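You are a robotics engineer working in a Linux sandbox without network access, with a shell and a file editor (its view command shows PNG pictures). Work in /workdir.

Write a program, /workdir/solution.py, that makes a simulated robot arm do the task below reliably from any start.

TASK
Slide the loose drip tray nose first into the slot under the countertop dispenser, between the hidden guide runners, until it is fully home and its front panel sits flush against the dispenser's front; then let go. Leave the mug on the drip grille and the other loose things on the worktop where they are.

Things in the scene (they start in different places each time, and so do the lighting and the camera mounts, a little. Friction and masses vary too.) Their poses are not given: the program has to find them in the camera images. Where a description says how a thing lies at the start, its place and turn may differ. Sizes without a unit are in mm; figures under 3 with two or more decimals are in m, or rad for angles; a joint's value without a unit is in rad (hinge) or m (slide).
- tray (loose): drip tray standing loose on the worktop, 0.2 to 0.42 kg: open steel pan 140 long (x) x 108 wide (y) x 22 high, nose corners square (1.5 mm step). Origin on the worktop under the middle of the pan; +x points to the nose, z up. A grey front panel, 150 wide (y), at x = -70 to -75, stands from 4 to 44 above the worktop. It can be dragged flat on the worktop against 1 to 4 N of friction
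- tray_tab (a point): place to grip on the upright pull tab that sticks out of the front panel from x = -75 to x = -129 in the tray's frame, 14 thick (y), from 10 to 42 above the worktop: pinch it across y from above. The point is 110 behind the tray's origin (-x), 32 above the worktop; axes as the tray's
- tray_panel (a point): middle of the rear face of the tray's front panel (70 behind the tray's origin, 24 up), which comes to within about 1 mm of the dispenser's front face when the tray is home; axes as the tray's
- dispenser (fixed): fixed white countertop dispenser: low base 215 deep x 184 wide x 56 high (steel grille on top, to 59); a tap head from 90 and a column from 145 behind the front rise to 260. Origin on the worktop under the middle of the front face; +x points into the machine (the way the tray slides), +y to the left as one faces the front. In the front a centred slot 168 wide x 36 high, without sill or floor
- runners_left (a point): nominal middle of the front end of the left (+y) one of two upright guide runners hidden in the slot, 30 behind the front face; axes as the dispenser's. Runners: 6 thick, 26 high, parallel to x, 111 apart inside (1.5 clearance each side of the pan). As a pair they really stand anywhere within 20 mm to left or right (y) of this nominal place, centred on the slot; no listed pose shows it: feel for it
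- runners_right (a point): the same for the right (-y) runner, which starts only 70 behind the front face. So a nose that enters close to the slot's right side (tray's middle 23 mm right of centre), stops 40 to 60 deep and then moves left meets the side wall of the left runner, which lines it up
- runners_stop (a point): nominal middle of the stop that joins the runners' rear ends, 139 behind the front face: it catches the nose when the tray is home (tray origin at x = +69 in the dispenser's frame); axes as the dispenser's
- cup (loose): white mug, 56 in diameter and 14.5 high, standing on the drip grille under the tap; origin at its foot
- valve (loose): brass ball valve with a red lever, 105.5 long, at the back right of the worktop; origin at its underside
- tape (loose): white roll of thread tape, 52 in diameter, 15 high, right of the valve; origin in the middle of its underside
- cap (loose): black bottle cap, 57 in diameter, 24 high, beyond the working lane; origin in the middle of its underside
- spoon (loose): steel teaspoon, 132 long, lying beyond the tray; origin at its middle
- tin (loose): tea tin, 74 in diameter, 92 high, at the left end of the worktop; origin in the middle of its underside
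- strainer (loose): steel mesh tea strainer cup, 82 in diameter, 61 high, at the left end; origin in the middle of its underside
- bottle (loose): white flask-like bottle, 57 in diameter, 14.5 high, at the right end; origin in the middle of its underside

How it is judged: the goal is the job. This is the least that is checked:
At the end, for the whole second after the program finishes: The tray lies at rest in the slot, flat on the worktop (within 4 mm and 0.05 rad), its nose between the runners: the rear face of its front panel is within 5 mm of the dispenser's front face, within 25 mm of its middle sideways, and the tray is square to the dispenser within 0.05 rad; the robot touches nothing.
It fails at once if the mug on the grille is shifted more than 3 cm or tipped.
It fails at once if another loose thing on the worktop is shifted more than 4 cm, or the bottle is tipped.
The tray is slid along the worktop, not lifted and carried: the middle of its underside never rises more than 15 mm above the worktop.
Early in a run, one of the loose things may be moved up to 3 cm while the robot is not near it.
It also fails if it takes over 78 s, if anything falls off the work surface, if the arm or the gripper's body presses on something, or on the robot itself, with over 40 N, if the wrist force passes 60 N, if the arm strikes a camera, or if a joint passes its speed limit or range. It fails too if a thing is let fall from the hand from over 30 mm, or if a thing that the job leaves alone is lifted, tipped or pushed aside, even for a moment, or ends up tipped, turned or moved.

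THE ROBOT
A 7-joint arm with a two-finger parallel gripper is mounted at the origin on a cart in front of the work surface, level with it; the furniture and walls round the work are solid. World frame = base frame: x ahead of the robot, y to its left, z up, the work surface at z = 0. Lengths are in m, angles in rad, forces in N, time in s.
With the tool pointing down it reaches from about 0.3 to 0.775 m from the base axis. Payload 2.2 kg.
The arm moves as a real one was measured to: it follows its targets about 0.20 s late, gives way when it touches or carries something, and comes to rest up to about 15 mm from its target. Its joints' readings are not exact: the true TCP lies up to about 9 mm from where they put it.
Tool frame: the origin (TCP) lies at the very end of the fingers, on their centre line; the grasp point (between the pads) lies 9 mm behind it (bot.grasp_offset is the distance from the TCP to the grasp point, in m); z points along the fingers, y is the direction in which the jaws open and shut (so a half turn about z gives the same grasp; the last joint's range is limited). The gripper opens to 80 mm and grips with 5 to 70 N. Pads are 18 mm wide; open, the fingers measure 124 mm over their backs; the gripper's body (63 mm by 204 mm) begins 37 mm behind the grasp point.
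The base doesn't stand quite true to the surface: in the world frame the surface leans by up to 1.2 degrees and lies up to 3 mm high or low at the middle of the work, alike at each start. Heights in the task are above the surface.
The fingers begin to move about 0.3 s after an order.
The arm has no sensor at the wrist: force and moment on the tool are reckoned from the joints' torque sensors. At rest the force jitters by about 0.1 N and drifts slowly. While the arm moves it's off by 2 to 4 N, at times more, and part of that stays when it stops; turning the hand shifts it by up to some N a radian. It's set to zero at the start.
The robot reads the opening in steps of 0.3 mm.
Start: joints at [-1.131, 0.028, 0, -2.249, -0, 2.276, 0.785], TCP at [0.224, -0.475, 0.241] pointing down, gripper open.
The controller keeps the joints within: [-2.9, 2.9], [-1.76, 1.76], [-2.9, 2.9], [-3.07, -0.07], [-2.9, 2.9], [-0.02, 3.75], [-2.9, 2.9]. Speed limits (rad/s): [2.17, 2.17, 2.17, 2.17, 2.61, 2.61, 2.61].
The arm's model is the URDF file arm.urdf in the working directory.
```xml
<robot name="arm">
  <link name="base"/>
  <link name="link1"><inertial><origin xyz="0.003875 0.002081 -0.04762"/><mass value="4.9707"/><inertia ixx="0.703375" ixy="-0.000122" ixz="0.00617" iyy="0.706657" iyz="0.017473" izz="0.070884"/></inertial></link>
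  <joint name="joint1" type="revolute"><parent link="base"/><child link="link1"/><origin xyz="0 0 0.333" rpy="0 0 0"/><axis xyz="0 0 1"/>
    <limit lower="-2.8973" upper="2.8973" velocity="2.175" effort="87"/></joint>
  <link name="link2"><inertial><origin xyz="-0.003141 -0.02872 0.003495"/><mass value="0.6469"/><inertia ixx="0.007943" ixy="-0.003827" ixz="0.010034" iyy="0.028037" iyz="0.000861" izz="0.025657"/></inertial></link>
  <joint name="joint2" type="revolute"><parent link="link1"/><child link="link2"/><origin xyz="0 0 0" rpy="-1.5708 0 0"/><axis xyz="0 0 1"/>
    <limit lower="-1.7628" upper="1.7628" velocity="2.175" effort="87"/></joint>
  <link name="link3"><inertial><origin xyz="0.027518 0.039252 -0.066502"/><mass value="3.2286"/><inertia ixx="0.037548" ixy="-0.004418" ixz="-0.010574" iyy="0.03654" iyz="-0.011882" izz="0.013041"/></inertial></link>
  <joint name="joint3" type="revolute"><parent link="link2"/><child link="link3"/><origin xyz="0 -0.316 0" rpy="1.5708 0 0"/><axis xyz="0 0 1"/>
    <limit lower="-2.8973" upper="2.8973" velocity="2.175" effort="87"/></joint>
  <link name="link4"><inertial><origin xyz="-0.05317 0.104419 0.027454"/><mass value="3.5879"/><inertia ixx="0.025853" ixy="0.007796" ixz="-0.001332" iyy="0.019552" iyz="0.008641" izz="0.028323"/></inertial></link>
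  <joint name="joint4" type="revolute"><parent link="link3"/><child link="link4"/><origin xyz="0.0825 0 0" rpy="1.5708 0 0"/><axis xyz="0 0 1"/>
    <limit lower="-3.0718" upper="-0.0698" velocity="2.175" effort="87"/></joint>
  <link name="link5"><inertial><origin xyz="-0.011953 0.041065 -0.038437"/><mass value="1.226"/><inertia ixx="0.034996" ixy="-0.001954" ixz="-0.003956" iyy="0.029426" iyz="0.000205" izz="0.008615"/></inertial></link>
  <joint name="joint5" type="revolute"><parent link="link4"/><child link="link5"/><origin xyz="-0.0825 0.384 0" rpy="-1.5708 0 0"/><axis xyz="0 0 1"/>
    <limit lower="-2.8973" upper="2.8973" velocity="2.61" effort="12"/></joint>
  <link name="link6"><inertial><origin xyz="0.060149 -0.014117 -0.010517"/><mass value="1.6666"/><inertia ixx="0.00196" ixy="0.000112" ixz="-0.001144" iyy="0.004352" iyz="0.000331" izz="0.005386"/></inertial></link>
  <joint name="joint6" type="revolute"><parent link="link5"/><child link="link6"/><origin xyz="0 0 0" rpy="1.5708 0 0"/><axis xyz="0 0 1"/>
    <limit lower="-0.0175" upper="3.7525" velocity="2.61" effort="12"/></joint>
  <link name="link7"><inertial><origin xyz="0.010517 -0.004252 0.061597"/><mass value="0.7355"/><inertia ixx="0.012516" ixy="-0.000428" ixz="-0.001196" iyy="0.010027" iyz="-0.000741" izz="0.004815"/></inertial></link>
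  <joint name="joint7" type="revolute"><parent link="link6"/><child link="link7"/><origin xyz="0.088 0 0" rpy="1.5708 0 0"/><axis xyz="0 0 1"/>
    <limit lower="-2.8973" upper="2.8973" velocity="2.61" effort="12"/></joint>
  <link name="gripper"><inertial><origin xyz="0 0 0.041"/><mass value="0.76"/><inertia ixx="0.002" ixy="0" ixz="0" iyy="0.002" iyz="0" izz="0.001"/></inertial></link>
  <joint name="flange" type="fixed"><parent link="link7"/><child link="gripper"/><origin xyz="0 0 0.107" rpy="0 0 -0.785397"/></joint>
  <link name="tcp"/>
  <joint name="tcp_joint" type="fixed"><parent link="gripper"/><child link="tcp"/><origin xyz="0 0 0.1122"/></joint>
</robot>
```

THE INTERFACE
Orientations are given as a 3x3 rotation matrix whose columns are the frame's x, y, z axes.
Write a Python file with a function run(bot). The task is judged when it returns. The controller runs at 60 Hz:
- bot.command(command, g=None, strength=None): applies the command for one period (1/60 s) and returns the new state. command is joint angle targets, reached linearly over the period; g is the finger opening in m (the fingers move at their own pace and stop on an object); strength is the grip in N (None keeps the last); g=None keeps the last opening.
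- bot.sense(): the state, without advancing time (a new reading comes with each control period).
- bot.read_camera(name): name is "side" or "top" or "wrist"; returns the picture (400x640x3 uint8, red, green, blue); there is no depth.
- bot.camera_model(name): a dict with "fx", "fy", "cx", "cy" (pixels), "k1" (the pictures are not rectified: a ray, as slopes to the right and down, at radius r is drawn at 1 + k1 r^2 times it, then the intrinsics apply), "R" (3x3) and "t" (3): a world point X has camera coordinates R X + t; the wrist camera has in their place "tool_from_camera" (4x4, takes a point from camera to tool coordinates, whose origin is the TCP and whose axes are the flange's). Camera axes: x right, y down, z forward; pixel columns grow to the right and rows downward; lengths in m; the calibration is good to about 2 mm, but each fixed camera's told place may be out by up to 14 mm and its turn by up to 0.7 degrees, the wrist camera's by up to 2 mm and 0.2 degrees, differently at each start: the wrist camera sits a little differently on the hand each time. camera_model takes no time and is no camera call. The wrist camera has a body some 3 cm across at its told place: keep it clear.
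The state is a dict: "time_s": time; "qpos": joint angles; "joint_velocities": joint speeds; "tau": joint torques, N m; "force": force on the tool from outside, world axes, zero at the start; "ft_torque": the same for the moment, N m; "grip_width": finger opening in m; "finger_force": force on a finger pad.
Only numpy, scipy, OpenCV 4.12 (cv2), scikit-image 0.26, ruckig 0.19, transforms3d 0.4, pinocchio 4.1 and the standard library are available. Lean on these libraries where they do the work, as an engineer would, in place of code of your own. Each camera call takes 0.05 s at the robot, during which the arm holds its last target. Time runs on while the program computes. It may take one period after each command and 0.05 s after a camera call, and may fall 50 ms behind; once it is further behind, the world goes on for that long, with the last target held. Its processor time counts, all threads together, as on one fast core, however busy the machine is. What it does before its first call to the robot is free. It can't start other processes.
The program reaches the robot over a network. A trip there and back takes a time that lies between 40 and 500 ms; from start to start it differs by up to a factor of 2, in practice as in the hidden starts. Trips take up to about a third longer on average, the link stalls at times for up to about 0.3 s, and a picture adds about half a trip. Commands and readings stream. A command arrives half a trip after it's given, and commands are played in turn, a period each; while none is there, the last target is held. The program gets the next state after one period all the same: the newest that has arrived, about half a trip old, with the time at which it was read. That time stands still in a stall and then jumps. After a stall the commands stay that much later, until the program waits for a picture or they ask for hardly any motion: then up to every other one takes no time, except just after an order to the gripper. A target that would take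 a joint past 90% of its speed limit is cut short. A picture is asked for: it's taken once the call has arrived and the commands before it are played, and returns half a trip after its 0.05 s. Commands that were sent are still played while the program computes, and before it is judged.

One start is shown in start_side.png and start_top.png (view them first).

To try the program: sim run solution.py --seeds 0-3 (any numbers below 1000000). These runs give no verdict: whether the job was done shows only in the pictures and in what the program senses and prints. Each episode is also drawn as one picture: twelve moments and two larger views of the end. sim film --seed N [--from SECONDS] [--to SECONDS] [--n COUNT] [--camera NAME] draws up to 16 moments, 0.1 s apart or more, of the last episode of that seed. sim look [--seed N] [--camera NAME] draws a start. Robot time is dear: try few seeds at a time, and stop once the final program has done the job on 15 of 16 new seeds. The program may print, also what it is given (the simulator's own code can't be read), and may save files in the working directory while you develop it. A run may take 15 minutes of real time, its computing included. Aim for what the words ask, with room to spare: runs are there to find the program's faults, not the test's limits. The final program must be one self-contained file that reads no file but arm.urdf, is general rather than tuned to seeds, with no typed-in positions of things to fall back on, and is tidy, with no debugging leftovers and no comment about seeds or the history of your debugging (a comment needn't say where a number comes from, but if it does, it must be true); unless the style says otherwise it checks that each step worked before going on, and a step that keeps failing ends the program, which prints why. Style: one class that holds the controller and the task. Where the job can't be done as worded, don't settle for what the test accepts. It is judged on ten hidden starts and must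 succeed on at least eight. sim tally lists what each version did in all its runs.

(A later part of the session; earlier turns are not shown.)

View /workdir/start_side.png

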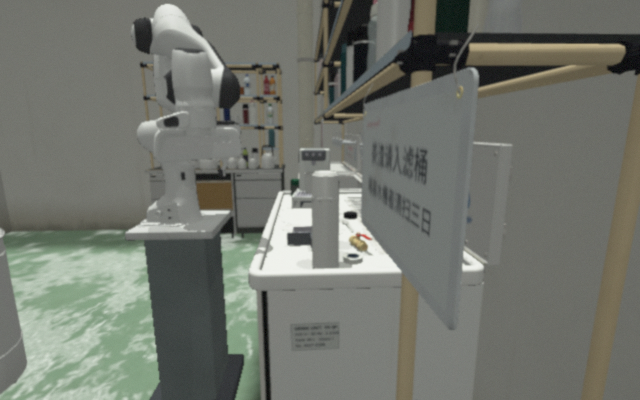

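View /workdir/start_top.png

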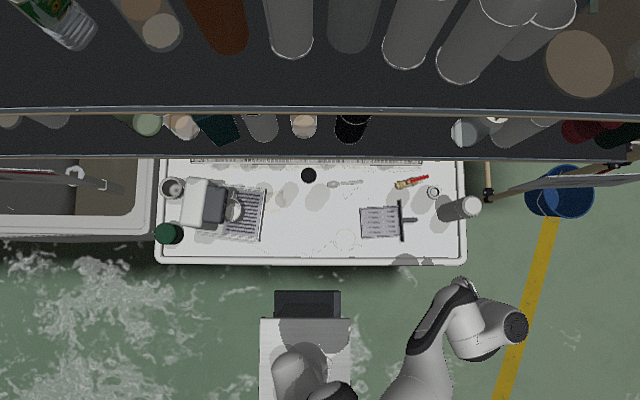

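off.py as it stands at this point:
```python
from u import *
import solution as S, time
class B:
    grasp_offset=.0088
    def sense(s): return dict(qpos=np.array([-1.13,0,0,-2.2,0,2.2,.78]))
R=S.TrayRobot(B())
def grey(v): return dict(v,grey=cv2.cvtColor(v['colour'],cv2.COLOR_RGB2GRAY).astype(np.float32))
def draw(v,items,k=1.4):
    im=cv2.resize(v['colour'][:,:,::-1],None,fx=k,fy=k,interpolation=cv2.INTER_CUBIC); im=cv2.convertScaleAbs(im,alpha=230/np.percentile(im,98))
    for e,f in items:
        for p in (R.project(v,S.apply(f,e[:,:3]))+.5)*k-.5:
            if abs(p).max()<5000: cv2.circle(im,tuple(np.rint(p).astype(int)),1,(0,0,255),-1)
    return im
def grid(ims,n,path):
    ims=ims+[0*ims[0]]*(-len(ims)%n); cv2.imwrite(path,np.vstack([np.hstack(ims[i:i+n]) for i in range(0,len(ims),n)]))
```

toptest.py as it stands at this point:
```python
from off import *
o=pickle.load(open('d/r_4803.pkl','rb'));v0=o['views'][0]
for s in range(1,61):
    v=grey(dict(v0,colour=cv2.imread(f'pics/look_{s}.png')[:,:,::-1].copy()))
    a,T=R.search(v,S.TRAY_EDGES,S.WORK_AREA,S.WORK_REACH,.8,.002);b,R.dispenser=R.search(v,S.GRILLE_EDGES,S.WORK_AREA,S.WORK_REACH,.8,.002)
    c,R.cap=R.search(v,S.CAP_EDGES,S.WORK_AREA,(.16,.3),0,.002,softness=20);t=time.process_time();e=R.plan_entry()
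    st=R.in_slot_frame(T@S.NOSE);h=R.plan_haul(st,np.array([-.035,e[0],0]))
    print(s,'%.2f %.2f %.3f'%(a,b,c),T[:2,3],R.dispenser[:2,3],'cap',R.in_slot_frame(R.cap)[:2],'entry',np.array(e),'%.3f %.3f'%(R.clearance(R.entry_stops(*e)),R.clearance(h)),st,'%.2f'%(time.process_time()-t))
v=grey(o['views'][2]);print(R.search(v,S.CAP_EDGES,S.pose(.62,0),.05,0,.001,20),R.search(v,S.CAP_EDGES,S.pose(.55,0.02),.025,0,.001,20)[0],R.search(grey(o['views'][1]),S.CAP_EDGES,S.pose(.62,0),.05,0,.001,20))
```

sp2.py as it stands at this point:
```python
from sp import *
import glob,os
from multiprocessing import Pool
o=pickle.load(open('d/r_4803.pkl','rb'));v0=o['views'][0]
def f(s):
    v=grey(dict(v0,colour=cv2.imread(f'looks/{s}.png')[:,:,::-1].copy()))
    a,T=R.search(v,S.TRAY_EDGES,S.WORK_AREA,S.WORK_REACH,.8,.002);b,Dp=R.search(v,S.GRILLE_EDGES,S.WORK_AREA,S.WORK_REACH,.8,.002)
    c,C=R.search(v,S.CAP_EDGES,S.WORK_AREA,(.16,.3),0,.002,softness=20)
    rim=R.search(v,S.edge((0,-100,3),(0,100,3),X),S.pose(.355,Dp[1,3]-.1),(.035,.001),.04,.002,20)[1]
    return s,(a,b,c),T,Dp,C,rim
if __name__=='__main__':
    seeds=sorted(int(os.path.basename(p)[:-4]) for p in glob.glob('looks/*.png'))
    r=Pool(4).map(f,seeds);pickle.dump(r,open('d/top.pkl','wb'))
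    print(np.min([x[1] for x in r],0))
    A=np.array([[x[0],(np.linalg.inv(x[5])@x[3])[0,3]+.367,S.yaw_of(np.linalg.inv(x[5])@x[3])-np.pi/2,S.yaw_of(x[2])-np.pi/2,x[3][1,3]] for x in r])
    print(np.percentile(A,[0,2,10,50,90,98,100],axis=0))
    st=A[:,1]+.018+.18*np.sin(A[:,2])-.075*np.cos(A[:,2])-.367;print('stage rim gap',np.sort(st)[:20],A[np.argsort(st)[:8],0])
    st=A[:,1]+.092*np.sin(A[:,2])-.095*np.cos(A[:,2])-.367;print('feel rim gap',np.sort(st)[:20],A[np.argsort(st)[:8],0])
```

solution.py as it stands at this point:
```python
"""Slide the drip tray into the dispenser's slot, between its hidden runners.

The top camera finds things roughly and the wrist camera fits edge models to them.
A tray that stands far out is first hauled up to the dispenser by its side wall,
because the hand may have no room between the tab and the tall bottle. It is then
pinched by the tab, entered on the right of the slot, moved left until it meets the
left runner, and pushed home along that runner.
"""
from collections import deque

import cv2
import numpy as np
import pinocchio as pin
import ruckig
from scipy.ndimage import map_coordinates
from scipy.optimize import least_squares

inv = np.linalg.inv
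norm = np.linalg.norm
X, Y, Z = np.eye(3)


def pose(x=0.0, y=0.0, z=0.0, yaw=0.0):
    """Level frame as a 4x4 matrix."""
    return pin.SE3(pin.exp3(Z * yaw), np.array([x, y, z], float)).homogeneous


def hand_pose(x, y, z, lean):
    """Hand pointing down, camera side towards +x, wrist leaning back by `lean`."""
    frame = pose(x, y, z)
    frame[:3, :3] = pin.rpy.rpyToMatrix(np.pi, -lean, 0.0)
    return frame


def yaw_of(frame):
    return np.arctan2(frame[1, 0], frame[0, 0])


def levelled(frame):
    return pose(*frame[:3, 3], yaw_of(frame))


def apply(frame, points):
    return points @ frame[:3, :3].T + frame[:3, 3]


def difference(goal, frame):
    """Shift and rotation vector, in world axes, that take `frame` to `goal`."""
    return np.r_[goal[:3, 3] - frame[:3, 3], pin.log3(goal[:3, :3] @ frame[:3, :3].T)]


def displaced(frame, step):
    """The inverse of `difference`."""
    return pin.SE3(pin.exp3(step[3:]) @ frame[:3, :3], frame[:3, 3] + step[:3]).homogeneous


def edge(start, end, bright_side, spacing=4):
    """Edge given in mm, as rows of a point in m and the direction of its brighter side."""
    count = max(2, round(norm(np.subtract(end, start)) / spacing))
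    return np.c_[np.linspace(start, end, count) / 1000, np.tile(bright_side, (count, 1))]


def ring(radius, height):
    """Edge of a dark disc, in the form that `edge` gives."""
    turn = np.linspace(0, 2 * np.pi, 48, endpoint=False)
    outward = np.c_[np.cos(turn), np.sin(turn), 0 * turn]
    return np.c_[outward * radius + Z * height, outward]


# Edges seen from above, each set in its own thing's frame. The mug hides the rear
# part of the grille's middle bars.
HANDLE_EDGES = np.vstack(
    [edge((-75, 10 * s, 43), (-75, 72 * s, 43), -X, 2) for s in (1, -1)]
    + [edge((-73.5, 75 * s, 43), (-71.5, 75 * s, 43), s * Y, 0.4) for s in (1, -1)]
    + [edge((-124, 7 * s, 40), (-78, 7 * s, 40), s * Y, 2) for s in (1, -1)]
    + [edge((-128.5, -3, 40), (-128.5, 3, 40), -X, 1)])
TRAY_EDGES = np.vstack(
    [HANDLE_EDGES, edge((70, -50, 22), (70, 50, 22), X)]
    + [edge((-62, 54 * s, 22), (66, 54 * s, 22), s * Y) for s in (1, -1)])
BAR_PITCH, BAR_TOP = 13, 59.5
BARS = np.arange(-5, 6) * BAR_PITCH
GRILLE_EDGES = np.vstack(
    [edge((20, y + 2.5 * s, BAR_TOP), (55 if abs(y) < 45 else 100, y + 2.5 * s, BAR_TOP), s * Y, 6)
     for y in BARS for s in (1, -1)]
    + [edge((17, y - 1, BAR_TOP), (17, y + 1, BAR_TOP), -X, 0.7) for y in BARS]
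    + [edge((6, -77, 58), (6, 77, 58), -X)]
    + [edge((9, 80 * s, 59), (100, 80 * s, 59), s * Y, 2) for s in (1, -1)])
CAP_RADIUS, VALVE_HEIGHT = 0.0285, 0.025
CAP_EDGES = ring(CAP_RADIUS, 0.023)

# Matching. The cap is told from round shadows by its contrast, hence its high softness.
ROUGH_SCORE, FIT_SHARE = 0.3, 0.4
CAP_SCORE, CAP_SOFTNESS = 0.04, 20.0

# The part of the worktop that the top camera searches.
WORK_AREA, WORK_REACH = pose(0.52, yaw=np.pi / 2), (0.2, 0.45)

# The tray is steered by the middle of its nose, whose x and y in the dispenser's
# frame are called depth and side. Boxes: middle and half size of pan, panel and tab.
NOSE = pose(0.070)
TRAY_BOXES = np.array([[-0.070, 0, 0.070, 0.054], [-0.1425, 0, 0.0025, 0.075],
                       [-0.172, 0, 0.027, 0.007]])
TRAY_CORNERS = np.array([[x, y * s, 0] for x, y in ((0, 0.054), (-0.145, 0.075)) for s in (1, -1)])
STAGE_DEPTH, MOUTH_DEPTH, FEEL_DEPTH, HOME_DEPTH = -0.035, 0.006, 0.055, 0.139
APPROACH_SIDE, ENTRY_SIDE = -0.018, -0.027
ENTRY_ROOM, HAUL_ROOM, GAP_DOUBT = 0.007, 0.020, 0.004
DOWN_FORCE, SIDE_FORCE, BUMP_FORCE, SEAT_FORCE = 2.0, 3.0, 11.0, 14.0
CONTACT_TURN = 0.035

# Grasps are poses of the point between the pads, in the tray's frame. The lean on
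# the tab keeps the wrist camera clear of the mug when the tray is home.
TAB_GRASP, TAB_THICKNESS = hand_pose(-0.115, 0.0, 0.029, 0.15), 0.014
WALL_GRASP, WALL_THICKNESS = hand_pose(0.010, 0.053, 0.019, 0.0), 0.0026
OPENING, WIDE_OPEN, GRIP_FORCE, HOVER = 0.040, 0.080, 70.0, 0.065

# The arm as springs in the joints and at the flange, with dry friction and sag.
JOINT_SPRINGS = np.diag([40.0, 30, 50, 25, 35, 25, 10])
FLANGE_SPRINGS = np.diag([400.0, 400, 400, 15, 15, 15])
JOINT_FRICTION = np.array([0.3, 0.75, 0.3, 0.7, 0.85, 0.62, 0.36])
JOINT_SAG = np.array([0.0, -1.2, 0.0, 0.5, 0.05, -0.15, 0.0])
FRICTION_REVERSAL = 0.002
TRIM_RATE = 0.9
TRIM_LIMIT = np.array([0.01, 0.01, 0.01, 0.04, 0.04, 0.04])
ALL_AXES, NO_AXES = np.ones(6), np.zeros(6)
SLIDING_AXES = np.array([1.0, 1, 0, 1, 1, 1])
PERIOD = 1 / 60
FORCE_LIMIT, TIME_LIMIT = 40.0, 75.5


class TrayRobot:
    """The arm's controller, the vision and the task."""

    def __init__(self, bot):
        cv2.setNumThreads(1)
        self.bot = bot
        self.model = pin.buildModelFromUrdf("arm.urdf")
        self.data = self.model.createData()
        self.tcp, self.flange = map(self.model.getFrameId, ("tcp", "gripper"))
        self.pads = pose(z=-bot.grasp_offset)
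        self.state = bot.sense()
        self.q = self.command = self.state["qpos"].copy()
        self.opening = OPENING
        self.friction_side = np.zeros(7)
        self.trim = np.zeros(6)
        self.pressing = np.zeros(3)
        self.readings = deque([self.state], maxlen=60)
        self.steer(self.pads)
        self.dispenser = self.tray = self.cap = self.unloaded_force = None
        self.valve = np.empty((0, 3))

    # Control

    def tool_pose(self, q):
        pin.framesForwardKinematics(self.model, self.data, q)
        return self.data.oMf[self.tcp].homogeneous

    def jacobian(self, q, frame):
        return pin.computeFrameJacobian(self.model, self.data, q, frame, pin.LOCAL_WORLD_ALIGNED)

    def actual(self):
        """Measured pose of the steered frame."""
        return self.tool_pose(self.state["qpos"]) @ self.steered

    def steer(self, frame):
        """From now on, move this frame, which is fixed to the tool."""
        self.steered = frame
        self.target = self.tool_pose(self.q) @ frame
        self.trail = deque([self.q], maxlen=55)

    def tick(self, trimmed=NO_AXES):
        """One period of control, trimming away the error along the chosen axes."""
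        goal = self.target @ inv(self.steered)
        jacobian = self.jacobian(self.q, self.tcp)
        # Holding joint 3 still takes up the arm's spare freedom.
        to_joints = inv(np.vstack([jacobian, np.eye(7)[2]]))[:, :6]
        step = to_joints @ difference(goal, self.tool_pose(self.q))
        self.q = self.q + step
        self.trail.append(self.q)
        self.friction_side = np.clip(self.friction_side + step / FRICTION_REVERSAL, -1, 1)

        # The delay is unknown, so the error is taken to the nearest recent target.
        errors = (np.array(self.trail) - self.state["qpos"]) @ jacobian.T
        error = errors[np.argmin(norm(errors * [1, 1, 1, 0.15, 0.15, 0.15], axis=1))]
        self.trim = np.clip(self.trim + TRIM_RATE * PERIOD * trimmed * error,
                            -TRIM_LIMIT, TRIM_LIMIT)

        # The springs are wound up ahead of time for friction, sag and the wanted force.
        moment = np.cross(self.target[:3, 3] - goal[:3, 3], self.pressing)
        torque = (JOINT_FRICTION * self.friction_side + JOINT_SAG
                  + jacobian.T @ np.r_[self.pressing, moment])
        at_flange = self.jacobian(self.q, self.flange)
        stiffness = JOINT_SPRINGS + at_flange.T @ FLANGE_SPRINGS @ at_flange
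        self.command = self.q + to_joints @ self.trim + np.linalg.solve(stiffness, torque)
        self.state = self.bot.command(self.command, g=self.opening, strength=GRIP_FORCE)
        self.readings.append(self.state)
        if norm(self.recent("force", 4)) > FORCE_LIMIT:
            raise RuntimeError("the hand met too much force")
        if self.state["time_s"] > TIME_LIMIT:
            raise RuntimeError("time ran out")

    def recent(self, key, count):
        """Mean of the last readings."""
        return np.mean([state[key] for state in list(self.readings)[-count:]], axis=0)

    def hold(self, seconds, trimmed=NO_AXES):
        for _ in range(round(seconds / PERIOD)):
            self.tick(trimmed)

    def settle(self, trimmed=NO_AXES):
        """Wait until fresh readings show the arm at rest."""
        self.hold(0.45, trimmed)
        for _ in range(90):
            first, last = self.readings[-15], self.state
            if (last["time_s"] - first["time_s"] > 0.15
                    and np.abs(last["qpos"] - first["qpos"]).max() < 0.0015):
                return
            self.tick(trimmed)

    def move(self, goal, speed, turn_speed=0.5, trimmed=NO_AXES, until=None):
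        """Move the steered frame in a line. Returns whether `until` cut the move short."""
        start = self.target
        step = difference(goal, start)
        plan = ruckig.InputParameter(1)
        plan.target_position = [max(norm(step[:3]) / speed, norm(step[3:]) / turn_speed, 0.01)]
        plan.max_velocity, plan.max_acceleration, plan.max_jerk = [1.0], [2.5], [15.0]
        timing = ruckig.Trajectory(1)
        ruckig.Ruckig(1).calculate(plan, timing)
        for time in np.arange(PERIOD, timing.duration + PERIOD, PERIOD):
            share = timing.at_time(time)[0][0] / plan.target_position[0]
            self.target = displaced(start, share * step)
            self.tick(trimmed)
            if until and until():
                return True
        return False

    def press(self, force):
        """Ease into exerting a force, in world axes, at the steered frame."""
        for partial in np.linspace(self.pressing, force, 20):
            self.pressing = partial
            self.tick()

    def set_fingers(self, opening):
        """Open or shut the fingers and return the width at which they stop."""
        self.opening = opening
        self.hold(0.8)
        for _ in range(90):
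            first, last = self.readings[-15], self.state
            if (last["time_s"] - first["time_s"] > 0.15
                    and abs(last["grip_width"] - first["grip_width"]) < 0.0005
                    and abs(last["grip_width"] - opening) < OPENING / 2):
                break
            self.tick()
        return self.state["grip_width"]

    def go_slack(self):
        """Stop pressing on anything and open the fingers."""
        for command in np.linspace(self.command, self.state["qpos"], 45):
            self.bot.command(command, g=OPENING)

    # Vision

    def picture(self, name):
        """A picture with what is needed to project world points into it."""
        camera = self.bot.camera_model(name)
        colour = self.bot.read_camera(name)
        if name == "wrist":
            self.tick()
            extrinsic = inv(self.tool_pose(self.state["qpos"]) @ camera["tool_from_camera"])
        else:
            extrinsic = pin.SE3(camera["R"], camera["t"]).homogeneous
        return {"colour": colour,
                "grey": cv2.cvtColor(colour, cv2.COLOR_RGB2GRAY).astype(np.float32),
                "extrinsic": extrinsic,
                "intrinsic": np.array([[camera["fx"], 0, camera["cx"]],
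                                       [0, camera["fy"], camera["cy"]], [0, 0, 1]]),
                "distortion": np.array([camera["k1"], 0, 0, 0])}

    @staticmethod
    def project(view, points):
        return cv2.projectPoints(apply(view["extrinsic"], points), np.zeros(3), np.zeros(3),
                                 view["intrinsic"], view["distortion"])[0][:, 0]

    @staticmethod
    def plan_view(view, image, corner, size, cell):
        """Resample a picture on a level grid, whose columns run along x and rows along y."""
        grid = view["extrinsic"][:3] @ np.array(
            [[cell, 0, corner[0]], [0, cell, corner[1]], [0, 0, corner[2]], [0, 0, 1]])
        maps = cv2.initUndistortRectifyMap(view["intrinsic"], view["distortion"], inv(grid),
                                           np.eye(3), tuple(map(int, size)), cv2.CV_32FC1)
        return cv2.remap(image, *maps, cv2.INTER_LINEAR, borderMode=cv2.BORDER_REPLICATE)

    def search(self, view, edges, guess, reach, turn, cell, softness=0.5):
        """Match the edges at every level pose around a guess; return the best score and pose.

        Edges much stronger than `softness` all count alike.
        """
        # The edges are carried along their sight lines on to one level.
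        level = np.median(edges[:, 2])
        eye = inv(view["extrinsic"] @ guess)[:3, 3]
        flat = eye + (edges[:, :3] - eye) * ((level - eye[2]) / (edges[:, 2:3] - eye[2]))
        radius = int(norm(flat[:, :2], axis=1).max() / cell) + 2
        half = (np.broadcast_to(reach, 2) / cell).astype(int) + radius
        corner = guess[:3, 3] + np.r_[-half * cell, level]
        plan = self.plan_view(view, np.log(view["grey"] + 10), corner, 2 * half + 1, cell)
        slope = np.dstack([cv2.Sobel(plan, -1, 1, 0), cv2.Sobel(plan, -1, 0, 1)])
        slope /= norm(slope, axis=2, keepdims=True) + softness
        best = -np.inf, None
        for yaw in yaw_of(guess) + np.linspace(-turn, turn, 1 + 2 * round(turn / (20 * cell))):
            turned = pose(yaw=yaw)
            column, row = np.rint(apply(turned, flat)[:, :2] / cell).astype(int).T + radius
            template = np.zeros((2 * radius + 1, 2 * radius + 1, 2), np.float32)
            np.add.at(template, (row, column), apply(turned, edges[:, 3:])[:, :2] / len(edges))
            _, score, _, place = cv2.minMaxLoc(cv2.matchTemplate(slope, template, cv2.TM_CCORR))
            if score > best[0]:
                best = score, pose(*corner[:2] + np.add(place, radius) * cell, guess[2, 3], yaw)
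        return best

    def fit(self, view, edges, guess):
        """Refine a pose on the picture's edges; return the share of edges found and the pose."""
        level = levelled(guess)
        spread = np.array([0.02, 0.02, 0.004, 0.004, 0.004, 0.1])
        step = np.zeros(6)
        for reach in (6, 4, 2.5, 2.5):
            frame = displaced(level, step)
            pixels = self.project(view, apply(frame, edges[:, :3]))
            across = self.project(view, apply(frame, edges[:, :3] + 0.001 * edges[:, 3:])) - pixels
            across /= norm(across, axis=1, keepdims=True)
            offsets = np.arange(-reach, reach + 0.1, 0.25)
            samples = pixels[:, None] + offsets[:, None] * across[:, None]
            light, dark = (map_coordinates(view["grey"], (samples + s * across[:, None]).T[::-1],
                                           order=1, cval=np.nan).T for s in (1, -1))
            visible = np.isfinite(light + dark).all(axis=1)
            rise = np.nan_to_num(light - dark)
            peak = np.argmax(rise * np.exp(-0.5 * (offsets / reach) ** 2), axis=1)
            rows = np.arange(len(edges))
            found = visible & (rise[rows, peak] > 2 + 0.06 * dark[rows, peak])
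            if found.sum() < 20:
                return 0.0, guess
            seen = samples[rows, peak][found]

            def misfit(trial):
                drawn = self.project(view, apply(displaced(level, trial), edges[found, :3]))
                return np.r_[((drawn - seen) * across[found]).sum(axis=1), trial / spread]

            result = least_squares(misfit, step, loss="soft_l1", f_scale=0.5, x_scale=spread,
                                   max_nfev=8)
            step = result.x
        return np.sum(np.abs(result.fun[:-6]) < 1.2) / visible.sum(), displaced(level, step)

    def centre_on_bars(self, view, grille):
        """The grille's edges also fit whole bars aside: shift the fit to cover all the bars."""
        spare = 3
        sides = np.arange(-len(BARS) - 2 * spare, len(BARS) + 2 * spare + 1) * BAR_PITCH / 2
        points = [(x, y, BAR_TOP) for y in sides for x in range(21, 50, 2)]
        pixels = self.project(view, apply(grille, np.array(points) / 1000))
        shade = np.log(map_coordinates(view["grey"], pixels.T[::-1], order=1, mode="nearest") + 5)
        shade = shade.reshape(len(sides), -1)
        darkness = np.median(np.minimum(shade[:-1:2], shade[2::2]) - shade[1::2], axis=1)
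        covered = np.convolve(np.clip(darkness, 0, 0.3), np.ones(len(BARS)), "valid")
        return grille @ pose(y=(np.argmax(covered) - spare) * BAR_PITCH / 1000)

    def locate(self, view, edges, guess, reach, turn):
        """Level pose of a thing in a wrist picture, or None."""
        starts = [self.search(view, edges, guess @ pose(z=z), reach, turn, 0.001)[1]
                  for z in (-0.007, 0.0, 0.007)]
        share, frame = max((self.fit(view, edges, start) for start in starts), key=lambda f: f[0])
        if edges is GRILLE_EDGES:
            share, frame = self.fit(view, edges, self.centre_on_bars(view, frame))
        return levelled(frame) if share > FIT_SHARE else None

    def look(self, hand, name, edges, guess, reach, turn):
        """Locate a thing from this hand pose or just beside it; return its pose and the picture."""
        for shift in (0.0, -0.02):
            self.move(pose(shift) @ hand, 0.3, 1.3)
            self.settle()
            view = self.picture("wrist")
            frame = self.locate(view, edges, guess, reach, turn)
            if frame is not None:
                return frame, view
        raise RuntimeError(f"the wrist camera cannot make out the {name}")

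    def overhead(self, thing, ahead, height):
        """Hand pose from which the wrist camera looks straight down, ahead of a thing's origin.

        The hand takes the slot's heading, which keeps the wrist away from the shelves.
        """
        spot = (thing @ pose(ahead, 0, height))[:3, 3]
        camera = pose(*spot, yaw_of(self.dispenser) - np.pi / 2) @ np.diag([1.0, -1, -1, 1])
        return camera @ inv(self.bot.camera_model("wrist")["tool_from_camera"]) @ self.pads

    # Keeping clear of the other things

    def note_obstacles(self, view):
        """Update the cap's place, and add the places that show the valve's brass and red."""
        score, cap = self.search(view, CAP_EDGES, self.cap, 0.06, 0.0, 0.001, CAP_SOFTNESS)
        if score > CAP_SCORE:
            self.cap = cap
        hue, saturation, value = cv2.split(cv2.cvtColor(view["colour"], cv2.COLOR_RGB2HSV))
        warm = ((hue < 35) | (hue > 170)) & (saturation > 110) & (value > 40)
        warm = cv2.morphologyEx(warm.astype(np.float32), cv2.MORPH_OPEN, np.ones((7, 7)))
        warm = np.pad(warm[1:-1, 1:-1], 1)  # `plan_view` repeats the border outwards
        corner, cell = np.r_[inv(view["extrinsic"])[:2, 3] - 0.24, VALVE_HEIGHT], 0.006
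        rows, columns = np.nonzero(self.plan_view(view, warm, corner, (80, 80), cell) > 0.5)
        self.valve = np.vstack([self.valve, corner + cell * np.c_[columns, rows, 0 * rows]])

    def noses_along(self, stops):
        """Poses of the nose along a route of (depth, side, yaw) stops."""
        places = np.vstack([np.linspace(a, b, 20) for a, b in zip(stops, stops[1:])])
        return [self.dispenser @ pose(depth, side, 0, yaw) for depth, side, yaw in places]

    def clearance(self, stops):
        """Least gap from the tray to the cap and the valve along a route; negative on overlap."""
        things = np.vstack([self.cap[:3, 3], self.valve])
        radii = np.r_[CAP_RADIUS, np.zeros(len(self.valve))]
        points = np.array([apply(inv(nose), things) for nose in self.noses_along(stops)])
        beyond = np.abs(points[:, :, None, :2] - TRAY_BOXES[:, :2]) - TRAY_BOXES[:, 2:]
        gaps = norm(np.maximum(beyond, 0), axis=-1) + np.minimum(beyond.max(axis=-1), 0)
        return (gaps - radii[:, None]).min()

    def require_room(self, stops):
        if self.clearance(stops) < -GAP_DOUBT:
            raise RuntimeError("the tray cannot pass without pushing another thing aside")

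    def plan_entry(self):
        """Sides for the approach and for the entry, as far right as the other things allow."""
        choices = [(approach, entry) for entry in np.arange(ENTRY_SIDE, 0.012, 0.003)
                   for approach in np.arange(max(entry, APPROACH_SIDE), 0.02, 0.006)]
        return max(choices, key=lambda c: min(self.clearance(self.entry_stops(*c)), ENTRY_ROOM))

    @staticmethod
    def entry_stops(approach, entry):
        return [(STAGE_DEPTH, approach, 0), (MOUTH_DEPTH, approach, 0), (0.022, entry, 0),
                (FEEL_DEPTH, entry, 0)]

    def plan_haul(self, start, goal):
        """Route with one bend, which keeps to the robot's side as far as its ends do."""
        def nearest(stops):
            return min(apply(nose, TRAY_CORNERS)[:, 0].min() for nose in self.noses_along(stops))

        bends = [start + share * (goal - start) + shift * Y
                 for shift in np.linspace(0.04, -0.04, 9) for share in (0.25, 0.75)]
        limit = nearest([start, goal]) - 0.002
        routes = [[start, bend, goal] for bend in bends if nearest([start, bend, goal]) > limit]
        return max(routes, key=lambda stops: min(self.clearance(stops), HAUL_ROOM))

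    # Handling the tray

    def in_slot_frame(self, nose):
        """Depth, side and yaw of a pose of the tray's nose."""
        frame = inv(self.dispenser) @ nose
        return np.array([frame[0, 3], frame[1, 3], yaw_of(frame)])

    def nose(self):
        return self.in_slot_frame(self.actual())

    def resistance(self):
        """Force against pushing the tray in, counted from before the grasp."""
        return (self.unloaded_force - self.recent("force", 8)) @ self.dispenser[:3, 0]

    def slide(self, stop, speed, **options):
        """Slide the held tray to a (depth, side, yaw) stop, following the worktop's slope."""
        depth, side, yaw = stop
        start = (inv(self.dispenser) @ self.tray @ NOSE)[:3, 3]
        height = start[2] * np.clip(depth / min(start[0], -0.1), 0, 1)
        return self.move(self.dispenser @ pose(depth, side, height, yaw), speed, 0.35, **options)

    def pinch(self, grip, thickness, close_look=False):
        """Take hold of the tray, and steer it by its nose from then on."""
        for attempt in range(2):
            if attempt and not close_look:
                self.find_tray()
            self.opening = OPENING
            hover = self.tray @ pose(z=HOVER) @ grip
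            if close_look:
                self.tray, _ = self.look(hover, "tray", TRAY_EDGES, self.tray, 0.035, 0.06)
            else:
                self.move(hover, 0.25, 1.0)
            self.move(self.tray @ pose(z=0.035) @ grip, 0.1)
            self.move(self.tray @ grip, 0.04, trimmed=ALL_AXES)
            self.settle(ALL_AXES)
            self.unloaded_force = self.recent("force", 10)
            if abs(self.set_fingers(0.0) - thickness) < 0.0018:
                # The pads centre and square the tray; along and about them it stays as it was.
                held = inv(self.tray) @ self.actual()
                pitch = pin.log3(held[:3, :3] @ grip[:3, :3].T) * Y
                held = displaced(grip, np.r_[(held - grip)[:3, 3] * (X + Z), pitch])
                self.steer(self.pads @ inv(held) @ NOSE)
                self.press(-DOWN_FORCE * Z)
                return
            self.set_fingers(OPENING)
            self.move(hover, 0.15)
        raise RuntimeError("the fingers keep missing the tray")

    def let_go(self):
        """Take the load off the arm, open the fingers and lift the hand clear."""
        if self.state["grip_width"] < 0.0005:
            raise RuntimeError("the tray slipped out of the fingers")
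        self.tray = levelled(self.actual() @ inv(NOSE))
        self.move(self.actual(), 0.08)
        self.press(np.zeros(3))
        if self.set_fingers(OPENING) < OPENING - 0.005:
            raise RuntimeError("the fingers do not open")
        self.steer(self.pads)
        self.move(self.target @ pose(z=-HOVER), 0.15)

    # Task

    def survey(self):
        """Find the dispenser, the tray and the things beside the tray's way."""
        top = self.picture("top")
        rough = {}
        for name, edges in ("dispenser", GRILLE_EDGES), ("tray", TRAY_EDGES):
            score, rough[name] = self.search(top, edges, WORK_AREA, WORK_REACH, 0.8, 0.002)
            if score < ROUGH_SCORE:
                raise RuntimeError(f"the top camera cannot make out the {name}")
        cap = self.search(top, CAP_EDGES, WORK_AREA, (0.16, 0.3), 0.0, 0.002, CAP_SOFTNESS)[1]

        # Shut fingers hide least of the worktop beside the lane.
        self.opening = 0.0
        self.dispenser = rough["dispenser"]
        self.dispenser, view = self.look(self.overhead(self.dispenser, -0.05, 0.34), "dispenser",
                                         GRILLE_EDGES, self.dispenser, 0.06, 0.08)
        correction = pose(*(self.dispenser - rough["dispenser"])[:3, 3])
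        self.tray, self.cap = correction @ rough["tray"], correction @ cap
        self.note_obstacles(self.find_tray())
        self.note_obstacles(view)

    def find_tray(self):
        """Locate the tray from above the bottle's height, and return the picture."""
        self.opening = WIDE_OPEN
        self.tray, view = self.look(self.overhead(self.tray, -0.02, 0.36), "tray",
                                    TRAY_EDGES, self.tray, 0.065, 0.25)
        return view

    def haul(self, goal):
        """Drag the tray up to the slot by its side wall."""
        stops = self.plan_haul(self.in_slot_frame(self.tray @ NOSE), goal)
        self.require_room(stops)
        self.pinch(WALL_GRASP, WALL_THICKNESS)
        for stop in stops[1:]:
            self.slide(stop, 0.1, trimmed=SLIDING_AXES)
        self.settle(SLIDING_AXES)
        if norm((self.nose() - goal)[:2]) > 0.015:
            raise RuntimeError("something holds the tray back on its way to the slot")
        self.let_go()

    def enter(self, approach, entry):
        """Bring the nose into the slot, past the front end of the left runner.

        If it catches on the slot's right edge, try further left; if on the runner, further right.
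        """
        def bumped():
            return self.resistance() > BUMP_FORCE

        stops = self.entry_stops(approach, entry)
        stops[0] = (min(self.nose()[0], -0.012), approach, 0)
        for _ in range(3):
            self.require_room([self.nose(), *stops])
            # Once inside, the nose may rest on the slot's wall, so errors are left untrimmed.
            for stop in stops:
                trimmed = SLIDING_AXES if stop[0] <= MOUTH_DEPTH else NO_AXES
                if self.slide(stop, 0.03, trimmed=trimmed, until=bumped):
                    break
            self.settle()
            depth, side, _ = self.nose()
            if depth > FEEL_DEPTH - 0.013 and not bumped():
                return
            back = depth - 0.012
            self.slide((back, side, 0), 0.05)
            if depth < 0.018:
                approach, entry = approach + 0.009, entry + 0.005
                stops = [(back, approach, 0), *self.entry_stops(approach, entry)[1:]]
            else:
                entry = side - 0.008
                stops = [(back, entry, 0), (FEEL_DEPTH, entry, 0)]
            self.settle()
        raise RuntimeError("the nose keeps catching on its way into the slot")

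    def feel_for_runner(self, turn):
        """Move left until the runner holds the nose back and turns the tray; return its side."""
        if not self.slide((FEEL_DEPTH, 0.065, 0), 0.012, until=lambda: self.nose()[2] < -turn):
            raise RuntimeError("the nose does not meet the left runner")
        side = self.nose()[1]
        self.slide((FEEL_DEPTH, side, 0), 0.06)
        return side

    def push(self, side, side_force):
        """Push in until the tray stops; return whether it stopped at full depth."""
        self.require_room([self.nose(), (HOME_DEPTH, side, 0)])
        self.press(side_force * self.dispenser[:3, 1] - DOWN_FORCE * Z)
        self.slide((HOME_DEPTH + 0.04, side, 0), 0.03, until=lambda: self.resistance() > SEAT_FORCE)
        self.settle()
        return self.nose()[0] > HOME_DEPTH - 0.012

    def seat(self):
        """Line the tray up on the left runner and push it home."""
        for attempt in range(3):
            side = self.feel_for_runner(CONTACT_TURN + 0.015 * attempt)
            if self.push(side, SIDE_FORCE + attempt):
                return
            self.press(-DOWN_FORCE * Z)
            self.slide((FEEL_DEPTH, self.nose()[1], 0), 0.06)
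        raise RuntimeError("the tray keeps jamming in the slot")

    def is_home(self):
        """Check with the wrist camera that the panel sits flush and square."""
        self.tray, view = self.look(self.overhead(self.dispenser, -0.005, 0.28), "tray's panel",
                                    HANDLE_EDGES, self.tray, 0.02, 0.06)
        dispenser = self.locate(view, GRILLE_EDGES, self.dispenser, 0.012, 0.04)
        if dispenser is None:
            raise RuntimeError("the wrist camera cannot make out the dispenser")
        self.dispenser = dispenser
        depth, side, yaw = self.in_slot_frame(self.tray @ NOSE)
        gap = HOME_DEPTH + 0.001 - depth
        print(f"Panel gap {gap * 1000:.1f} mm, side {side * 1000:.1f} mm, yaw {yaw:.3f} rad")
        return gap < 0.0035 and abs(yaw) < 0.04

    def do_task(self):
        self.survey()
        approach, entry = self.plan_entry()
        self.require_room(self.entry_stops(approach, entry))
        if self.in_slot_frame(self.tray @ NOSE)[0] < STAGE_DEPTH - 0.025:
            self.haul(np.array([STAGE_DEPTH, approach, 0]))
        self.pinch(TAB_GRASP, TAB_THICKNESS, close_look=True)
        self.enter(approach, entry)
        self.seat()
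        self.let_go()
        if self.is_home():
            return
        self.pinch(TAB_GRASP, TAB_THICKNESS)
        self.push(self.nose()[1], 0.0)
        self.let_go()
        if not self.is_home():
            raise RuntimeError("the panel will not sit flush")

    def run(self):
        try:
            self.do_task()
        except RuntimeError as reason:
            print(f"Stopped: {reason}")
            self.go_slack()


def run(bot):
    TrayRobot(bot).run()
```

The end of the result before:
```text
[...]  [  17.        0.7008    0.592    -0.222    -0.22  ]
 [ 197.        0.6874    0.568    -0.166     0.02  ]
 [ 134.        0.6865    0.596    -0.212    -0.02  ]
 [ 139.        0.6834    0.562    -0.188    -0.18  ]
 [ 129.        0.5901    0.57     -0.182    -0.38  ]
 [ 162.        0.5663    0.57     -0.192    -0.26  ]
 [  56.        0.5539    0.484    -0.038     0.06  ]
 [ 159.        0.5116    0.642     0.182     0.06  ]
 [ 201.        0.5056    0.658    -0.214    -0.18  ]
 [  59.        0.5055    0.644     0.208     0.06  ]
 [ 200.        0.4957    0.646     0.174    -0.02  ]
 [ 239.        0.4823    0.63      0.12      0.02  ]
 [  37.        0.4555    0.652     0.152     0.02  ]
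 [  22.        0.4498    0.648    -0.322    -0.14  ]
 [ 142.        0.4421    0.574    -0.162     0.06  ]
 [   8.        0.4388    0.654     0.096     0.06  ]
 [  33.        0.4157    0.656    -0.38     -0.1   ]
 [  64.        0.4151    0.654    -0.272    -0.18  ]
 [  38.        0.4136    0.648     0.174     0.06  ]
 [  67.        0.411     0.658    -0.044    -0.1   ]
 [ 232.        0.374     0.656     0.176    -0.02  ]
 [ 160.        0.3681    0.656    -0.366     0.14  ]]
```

```bash
cd /workdir && cp solution.py v8.py && python3 - <<'E'
s=open('solution.py').read()
def rep(a,b):
    global s
    assert s.count(a)==1,(a,s.count(a)); s=s.replace(a,b)
def between(a,b,new):
    global s
    i=s.index(a); j=s.index(b,i); s=s[:i]+new+s[j:]
rep('''left runner, and pushed home along that runner.
''','''left runner, and pushed home along that runner. Its route keeps clear of the cap,
the valve and the spoon; if one of them blocks the way, the program stops.
''')
between('def ring(','# Edges seen from above','''def oval(middle, half_length, half_width, rear=np.pi):
    """Edge of a dark oval, in the form of `edge`, up to the angle `rear` on either side of +x."""
    turn = np.linspace(-rear, rear, 44)
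    outward = np.c_[np.cos(turn), np.sin(turn), 0 * turn]
    return np.c_[(middle + outward * [half_length, half_width, 0]) / 1000, outward]


def patch(rear, front, half_width):
    """Corners of a rectangle on the worktop."""
    return np.array([[rear, -half_width, 0], [front, -half_width, 0],
                     [front, half_width, 0], [rear, half_width, 0]])


''')
between('CAP_RADIUS, VALVE_HEIGHT','# The tray is steered','''CAP_EDGES = oval((0, 0, 23), 28.5, 28.5)
SPOON_EDGES = np.vstack(
    [oval((45, 0, 7), 21, 14, 2.6), edge((-66, -4, 4), (-66, 4, 4), -X, 2)]
    + [edge((-63, 7 * s, 4), (18, 3.5 * s, 7), s * Y, 3) for s in (1, -1)])
VALVE_HEIGHT = 0.025

# Matching. The cap is told from round shadows by its contrast, hence its high softness.
# The spoon is faint, so the patches that other things cover are left out of its search.
ROUGH_SCORE, FIT_SHARE = 0.3, 0.4
CAP_SCORE, CAP_SOFTNESS = 0.04, 20.0
SPOON_SCORE, SPOON_SOFTNESS = 0.35, 0.15
TRAY_PATCH, DISPENSER_PATCH = patch(-0.14, 0.08, 0.085), patch(-0.012, 0.4, 0.115)
VALVE_PATCH = patch(-0.012, 0.012, 0.012)

# The worktop: the middle of the area that is searched, and its raised front rim.
WORK_AREA, RIM_X = pose(0.52, yaw=np.pi / 2), 0.367

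''')
rep("ENTRY_ROOM, HAUL_ROOM, GAP_DOUBT = 0.007, 0.020, 0.004","ENTRY_ROOM, HAUL_ROOM, GAP_DOUBT, ROUGH_DOUBT = 0.007, 0.020, 0.004, 0.045")
between("# Grasps are poses","# The arm as springs",'''# Grasps: pose of the point between the pads in the tray's frame, opening beforehand and
# thickness held. The lean on the tab keeps the wrist camera clear of the mug when the tray
# is home. On the wall, the outer finger stays close in behind the panel, clear of the rim.
Grasp = namedtuple("Grasp", "grip opening thickness")
TAB_GRASP = Grasp(hand_pose(-0.115, 0.0, 0.029, 0.15), 0.040, 0.014)
WALL_GRASP = Grasp(hand_pose(-0.025, 0.053, 0.019, 0.0), 0.024, 0.0026)
WIDE_OPEN, GRIP_FORCE, HOVER = 0.080, 70.0, 0.065

''')
rep("import deque","import deque, namedtuple")
rep("        self.opening = OPENING\n        self.friction_side","        self.opening = WIDE_OPEN\n        self.friction_side")
rep("self.dispenser = self.tray = self.cap = self.unloaded_force = None","self.grasp = self.unloaded_force = None\n        self.dispenser = self.tray = self.cap = self.spoon = None")
rep('''        self.opening = opening
        self.hold(0.8)''','''        self.opening = opening
        before = self.state["grip_width"]
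        self.hold(0.8)''')
rep('''abs(last["grip_width"] - opening) < OPENING / 2''','''abs(last["grip_width"] - before) > 0.005''')
rep("self.bot.command(command, g=OPENING)","self.bot.command(command, g=WALL_GRASP.opening)")
rep("turn, cell, softness=0.5):","turn, cell, softness=0.5, patches=()):")
rep("Edges much stronger than `softness` all count alike.","Edges much stronger than `softness` all count alike; those within `patches` don't count.")
rep('''keepdims=True) + softness
''','''keepdims=True) + softness
        for corners in patches:
            cv2.fillConvexPoly(slope, np.int32((corners - corner)[:, :2] / cell), (0, 0))
''')
between('    def note_obstacles','    def require_room','''    def valve_spots(self, view, least):
        """Places that show the valve's brass or red in blobs at least `least` pixels across."""
        hue, saturation, value = cv2.split(cv2.cvtColor(view["colour"], cv2.COLOR_RGB2HSV))
        warm = ((hue < 35) | (hue > 170)) & (saturation > 110) & (value > 40)
        warm = cv2.morphologyEx(warm.astype(np.float32), cv2.MORPH_OPEN, np.ones((least, least)))
        warm = np.pad(warm[1:-1, 1:-1], 1)  # `plan_view` repeats the border outwards
        corner, cell = np.array([RIM_X, -0.48, VALVE_HEIGHT]), 0.006
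        rows, columns = np.nonzero(self.plan_view(view, warm, corner, (56, 130), cell) > 0.5)
        return corner + cell * np.c_[columns, rows, 0 * rows]

    def search_spoon(self, view, guess, reach, turn, valve):
        patches = [apply(self.tray, TRAY_PATCH), apply(self.dispenser, DISPENSER_PATCH),
                   *(valve[:, None] + VALVE_PATCH)]
        return self.search(view, SPOON_EDGES, guess, reach, turn, 0.002, SPOON_SOFTNESS, patches)

    def note_obstacles(self, view):
        """Update the cap's place from a wrist picture, and add what it shows of the valve."""
        score, cap = self.search(view, CAP_EDGES, self.cap, 0.06, 0.0, 0.001, CAP_SOFTNESS)
        if score > CAP_SCORE:
            self.cap = cap
        self.valve = np.vstack([self.valve, self.valve_spots(view, 7)])

    def obstacles(self):
        """Points on the cap, the valve and the spoon."""
        return np.vstack([apply(self.cap, CAP_EDGES[:, :3]), self.valve,
                          apply(self.spoon, SPOON_EDGES[::2, :3])])

    @staticmethod
    def along(stops):
        """Places, as depth + i side, and headings, as unit numbers, along a route of stops."""
        depth, side, yaw = np.vstack([np.linspace(a, b, 24) for a, b in zip(stops, stops[1:])]).T
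        return (depth + 1j * side)[:, None], np.exp(1j * yaw)[:, None]

    def gaps(self, stops, points):
        """Gap from the tray to the nearest point at each place on a route; negative on overlap."""
        places, headings = self.along(stops)
        seen = (apply(inv(self.dispenser), points) @ [1, 1j, 0] - places)[..., None]
        seen = seen / headings[..., None] - TRAY_BOXES[:, 0]
        lengthwise, sideways = abs(seen.real) - TRAY_BOXES[:, 1], abs(seen.imag) - TRAY_BOXES[:, 2]
        outside = np.hypot(np.maximum(lengthwise, 0), np.maximum(sideways, 0))
        return np.where(outside > 0, outside, np.maximum(lengthwise, sideways)).min(axis=(1, 2))

    def rim_gaps(self, stops):
        places, headings = self.along(stops)
        corners = (places + headings * TRAY_CORNERS) * np.exp(1j * yaw_of(self.dispenser))
        return corners.real.min(axis=1) + self.dispenser[0, 3] - RIM_X

    def clearance(self, stops):
        return self.gaps(stops, self.obstacles()).min()

''')
between("TRAY_BOXES = ","STAGE_DEPTH, MOUTH",'''TRAY_BOXES = np.array([[-0.070, 0.070, 0.054], [-0.1425, 0.0025, 0.075], [-0.172, 0.027, 0.007]])
TRAY_CORNERS = np.array([0.054j, -0.054j, -0.145 + 0.075j, -0.145 - 0.075j])
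''')
rep("# frame are called depth and side. Boxes: middle and half size of pan, panel and tab.","# frame are called depth and side; a stop on a route is (depth, side, yaw).\n# Boxes: middle, half length and half width of the pan, the panel and the tab.")
between('    def plan_haul','    # Handling the tray','''    def plan_haul(self, start, goal):
        """The straight route or a detour parallel to the rim, whichever leaves the most room."""
        def crowding(stops):
            gaps = np.minimum(self.gaps(stops, points), self.rim_gaps(stops))
            return np.mean(np.maximum(HAUL_ROOM - gaps, 0) ** 4)

        def on_lane(lane, share):
            y = apply(self.dispenser, (start + share * (goal - start)) * (X + Y))[1]
            return self.in_slot_frame(pose(lane, y, 0, np.pi / 2))

        points = self.obstacles()
        if self.clearance([start, goal]) >= min(HAUL_ROOM, self.clearance([goal, goal]) - 0.001):
            return [start, goal]
        detours = [[start, on_lane(lane, first), on_lane(lane, last), goal]
                   for lane in RIM_X + np.arange(0.079, 0.17, 0.006)
                   for first in (0.0, 0.3) for last in (0.7, 0.85, 1.0)]
        return min([[start, goal], *detours], key=crowding)

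''')
rep('''"""Slide the held tray to a (depth, side, yaw) stop, following the worktop's slope."""''','''"""Slide the held tray to a stop, following the worktop's slope."""''')
rep("def pinch(self, grip, thickness, close_look=False):","def pinch(self, grasp, close_look=False):")
rep('''        for attempt in range(2):
            if attempt and not close_look:''','''        self.grasp, grip = grasp, grasp.grip
        for attempt in range(2):
            if attempt and not close_look:''')
rep("            self.opening = OPENING\n            hover","            self.opening = grasp.opening\n            hover")
rep("self.move(self.tray @ grip, 0.04,","self.move(self.tray @ grip, 0.03,")
rep("- thickness) < 0.0018","- grasp.thickness) < 0.0018")
rep("            self.set_fingers(OPENING)\n","            self.set_fingers(grasp.opening)\n")
rep("self.set_fingers(OPENING) < OPENING - 0.005","self.set_fingers(self.grasp.opening) < self.grasp.opening - 0.005")
rep("WALL_GRASP, WALL_THICKNESS)","WALL_GRASP)");rep("TAB_GRASP, TAB_THICKNESS, close","TAB_GRASP, close");rep("TAB_GRASP, TAB_THICKNESS)","TAB_GRASP)")
between('    def survey(self)','    def find_tray','''    def survey_from_top(self):
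        """Find roughly where the dispenser, the tray, the cap and the spoon are."""
        def find(name, edges):
            score, frame = self.search(top, edges, WORK_AREA, (0.2, 0.45), 0.8, 0.002)
            if score < ROUGH_SCORE:
                raise RuntimeError(f"the top camera cannot make out the {name}")
            return frame

        top = self.picture("top")
        self.dispenser, self.tray = find("dispenser", GRILLE_EDGES), find("tray", TRAY_EDGES)
        _, self.cap = self.search(top, CAP_EDGES, WORK_AREA, (0.16, 0.3), 0.0, 0.002, CAP_SOFTNESS)
        _, self.spoon = self.search_spoon(top, WORK_AREA, (0.125, 0.3), 0.5, self.valve_spots(top, 1))

    def survey_from_wrist(self):
        """Locate the dispenser, the tray and the things beside the tray's way."""
        # Shut fingers hide least of the worktop beside the lane.
        self.opening = 0.0
        rough = self.dispenser
        self.dispenser, slot_view = self.look(self.overhead(rough, -0.05, 0.34), "dispenser",
                                              GRILLE_EDGES, rough, 0.06, 0.08)
        shift = pose(*(self.dispenser - rough)[:3, 3])
        self.tray, self.cap, self.spoon = shift @ self.tray, shift @ self.cap, shift @ self.spoon
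        spoon_view = self.view_spoon()
        self.note_obstacles(self.find_tray())
        if spoon_view:
            self.note_obstacles(spoon_view)
            score, spoon = self.search_spoon(spoon_view, self.spoon, 0.05, 0.2, self.valve)
            if score > SPOON_SCORE:
                self.spoon = spoon
        self.note_obstacles(slot_view)

    def view_spoon(self):
        """A wrist picture of the spoon if it may be in the tray's way, otherwise None."""
        route = [self.in_slot_frame(self.tray @ NOSE), *self.entry_stops(APPROACH_SIDE, ENTRY_SIDE)]
        if self.gaps(route, apply(self.spoon, SPOON_EDGES[:, :3])).min() > ROUGH_DOUBT:
            return None
        depth = min(self.in_slot_frame(self.spoon)[0], -0.05)
        self.move(self.overhead(self.dispenser, depth, 0.36), 0.3)
        self.settle()
        return self.picture("wrist")

''')
rep("        self.survey()\n","        self.survey_from_top()\n        self.survey_from_wrist()\n")
between("    def feel_for_runner","            raise RuntimeError(\"the nose does not meet",'''    def feel_for_runner(self, turn):
        """Move left until the runner holds the nose back and turns the tray; return its side."""
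        def held_back():
            _, side, yaw = self.nose()
            return yaw < -turn or self.in_slot_frame(self.target)[1] - side > turn * 1.0

        if not self.slide((FEEL_DEPTH, 0.07, 0), 0.012, until=held_back):
''')
rep("side > turn * 1.0","side > CONTACT_LAG")
rep("CONTACT_TURN = 0.035","CONTACT_TURN, CONTACT_LAG = 0.035, 0.040")
open('solution.py','w').write(s)
E
grep -n "OPENING\|WORK_REACH\|CAP_RADIUS" solution.py; awk 'length>100' solution.py
cat > plantest.py <<'E'
from off import *
import glob,os
from multiprocessing import Pool
o=pickle.load(open('d/r_4803.pkl','rb'));v0=o['views'][0]
rims={x[0]:x[5] for x in pickle.load(open('d/top.pkl','rb'))}
def f(s):
    v=grey(dict(v0,colour=cv2.imread(f'looks/{s}.png')[:,:,::-1].copy()));R.picture=lambda n:v
    R.survey_from_top();R.valve=R.valve_spots(v,2);R.valve=R.valve[R.valve[:,0]<.66];sp=R.spoon[:2,3].copy()
    C=S.pose(.367,rims[s][1,3])@np.linalg.inv(rims[s])
    R.dispenser,R.tray,R.cap,R.spoon=[C@x for x in(R.dispenser,R.tray,R.cap,R.spoon)];R.valve=S.apply(C,R.valve)
    t=time.process_time();st=R.in_slot_frame(R.tray@S.NOSE);near=R.gaps([st,*R.entry_stops(-.018,-.027)],S.apply(R.spoon,S.SPOON_EDGES[:,:3])).min()
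    e=R.plan_entry();g=np.array([-.035,e[0],0]);h=R.plan_haul(st,g) if st[0]<-.06 else [st,g]
    return s,*sp,near,*e,R.clearance(R.entry_stops(*e)),len(h),R.clearance(h),R.rim_gaps(h).min(),time.process_time()-t
if __name__=='__main__':
    A=np.array(Pool(4).map(f,sorted(rims)));np.save('d/plan.npy',A)
    print('spoon look',(A[:,3]<.045).mean(),'detours',(A[:,7]>2).mean(),'cpu',A[:,-1].max(),'stop',((A[:,6]<-.004)|(A[:,8]<-.004)).sum(),'of',len(A))
    print(A[(A[:,6]<.0065)|(A[:,8]<.007)|(A[:,9]<.006)|(A[:,7]>2)][:,:-1].round(3))
E
OMP_NUM_THREADS=1 OPENBLAS_NUM_THREADS=1 python3 plantest.py
```

```text
        _, self.spoon = self.search_spoon(top, WORK_AREA, (0.125, 0.3), 0.5, self.valve_spots(top, 1))
spoon look 0.5080645161290323 detours 0.16532258064516128 cpu 0.17586689000000177 stop 9 of 248
[[   7.       0.644   -0.082    0.03     0.009    0.009    0.006    2.       0.019    0.069]
 [   8.       0.596   -0.162    0.047   -0.018   -0.027    0.024    4.       0.023    0.022]
 [  18.       0.626   -0.17     0.039   -0.018   -0.027    0.018    4.       0.03     0.022]
 [  22.       0.572   -0.144    0.015   -0.018   -0.027    0.024    4.       0.046    0.022]
 [  26.       0.618   -0.174    0.038   -0.018   -0.027    0.02     4.       0.02     0.022]
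 [  43.       0.616   -0.184    0.023   -0.015   -0.015    0.008    4.      -0.011    0.01 ]
 [  55.       0.632   -0.144    0.05    -0.018   -0.027    0.016    4.       0.016    0.022]
 [  56.       0.484   -0.038   -0.054    0.015    0.009   -0.037    4.      -0.035    0.004]
 [  62.       0.602   -0.13     0.002   -0.      -0.      -0.053    2.      -0.039    0.064]
 [  69.       0.582   -0.116    0.019   -0.018   -0.027    0.025    4.       0.034    0.022]
 [  82.       0.618   -0.164    0.064   -0.018   -0.027    0.014    4.       0.014    0.022]
 [  86.       0.636   -0.162    0.036   -0.006   -0.006   -0.052    4.      -0.054    0.004]
 [  91.       0.632   -0.152    0.035   -0.      -0.       0.009    4.       0.03     0.022]
 [  99.       0.618   -0.142    0.042   -0.018   -0.027    0.011    4.       0.041    0.022]
 [ 106.       0.616   -0.144    0.04    -0.015   -0.015    0.009    4.       0.03     0.022]
 [ 108.       0.624   -0.172    0.061   -0.018   -0.027    0.048    4.       0.043    0.022]
 [ 112.       0.614   -0.186    0.084   -0.018   -0.027    0.056    2.       0.063    0.004]
 [ 115.       0.482   -0.042   -0.054    0.009    0.009   -0.027    4.      -0.022    0.01 ]
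 [ 117.       0.606   -0.136    0.036   -0.018   -0.021    0.009    4.       0.032    0.022]
 [ 118.       0.604   -0.168    0.052   -0.018   -0.018    0.009    4.       0.03     0.022]
 [ 123.       0.634   -0.16     0.053   -0.018   -0.027    0.019    4.       0.023    0.022]
 [ 124.       0.606   -0.174    0.039   -0.018   -0.027    0.045    4.       0.       0.016]
 [ 126.       0.644   -0.13     0.024    0.009    0.009    0.001    4.       0.013    0.022]
 [ 130.       0.642   -0.14     0.047    0.006    0.006   -0.002    4.      -0.001    0.016]
 [ 132.       0.634   -0.146    0.052   -0.018   -0.018    0.008    4.       0.029    0.022]
 [ 141.       0.594   -0.164    0.045   -0.018   -0.027    0.06     4.       0.045    0.022]
 [ 143.       0.638   -0.162    0.049   -0.018   -0.027    0.024    4.       0.024    0.022]
 [ 149.       0.6     -0.182    0.05    -0.015   -0.015    0.009    4.       0.03     0.022]
 [ 150.       0.598   -0.138    0.019   -0.018   -0.027    0.03     4.       0.02     0.022]
 [ 153.       0.596   -0.116    0.026    0.009    0.009   -0.031    2.      -0.028    0.044]
 [ 158.       0.596   -0.114    0.046    0.006    0.006   -0.002    4.      -0.001    0.016]
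 [ 160.       0.59    -0.162    0.027   -0.018   -0.027    0.02     4.       0.02     0.022]
 [ 161.       0.598   -0.156    0.051   -0.018   -0.027    0.027    4.       0.028    0.022]
 [ 167.       0.588   -0.166    0.029   -0.018   -0.018    0.01     4.       0.029    0.022]
 [ 174.       0.588   -0.156    0.054   -0.018   -0.024    0.007    4.       0.022    0.022]
 [ 176.       0.616   -0.138    0.015    0.018   -0.006   -0.002    4.       0.014    0.022]
 [ 186.       0.61    -0.132    0.006   -0.018   -0.018    0.01     4.       0.01     0.022]
 [ 187.       0.622   -0.168    0.073    0.009    0.009   -0.026    4.      -0.026   -0.003]
 [ 188.       0.626   -0.156    0.031   -0.015   -0.015    0.008    4.       0.029    0.022]
 [ 196.       0.61    -0.14     0.039    0.009    0.009   -0.002    4.       0.018    0.022]
 [ 219.       0.606   -0.136    0.008    0.009    0.009    0.005    4.       0.026    0.022]
 [ 225.       0.592   -0.134    0.021    0.015    0.009   -0.021    4.      -0.019   -0.009]
 [ 226.       0.594   -0.142    0.002   -0.018   -0.027    0.024    4.       0.023    0.022]
 [ 227.       0.602   -0.156    0.046   -0.006   -0.006    0.009    4.       0.016    0.022]
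 [ 235.       0.578   -0.142    0.045    0.009    0.009   -0.032    2.      -0.028    0.003]
 [1005.       0.518   -0.102   -0.005    0.006   -0.027    0.008    4.       0.011    0.016]]
```

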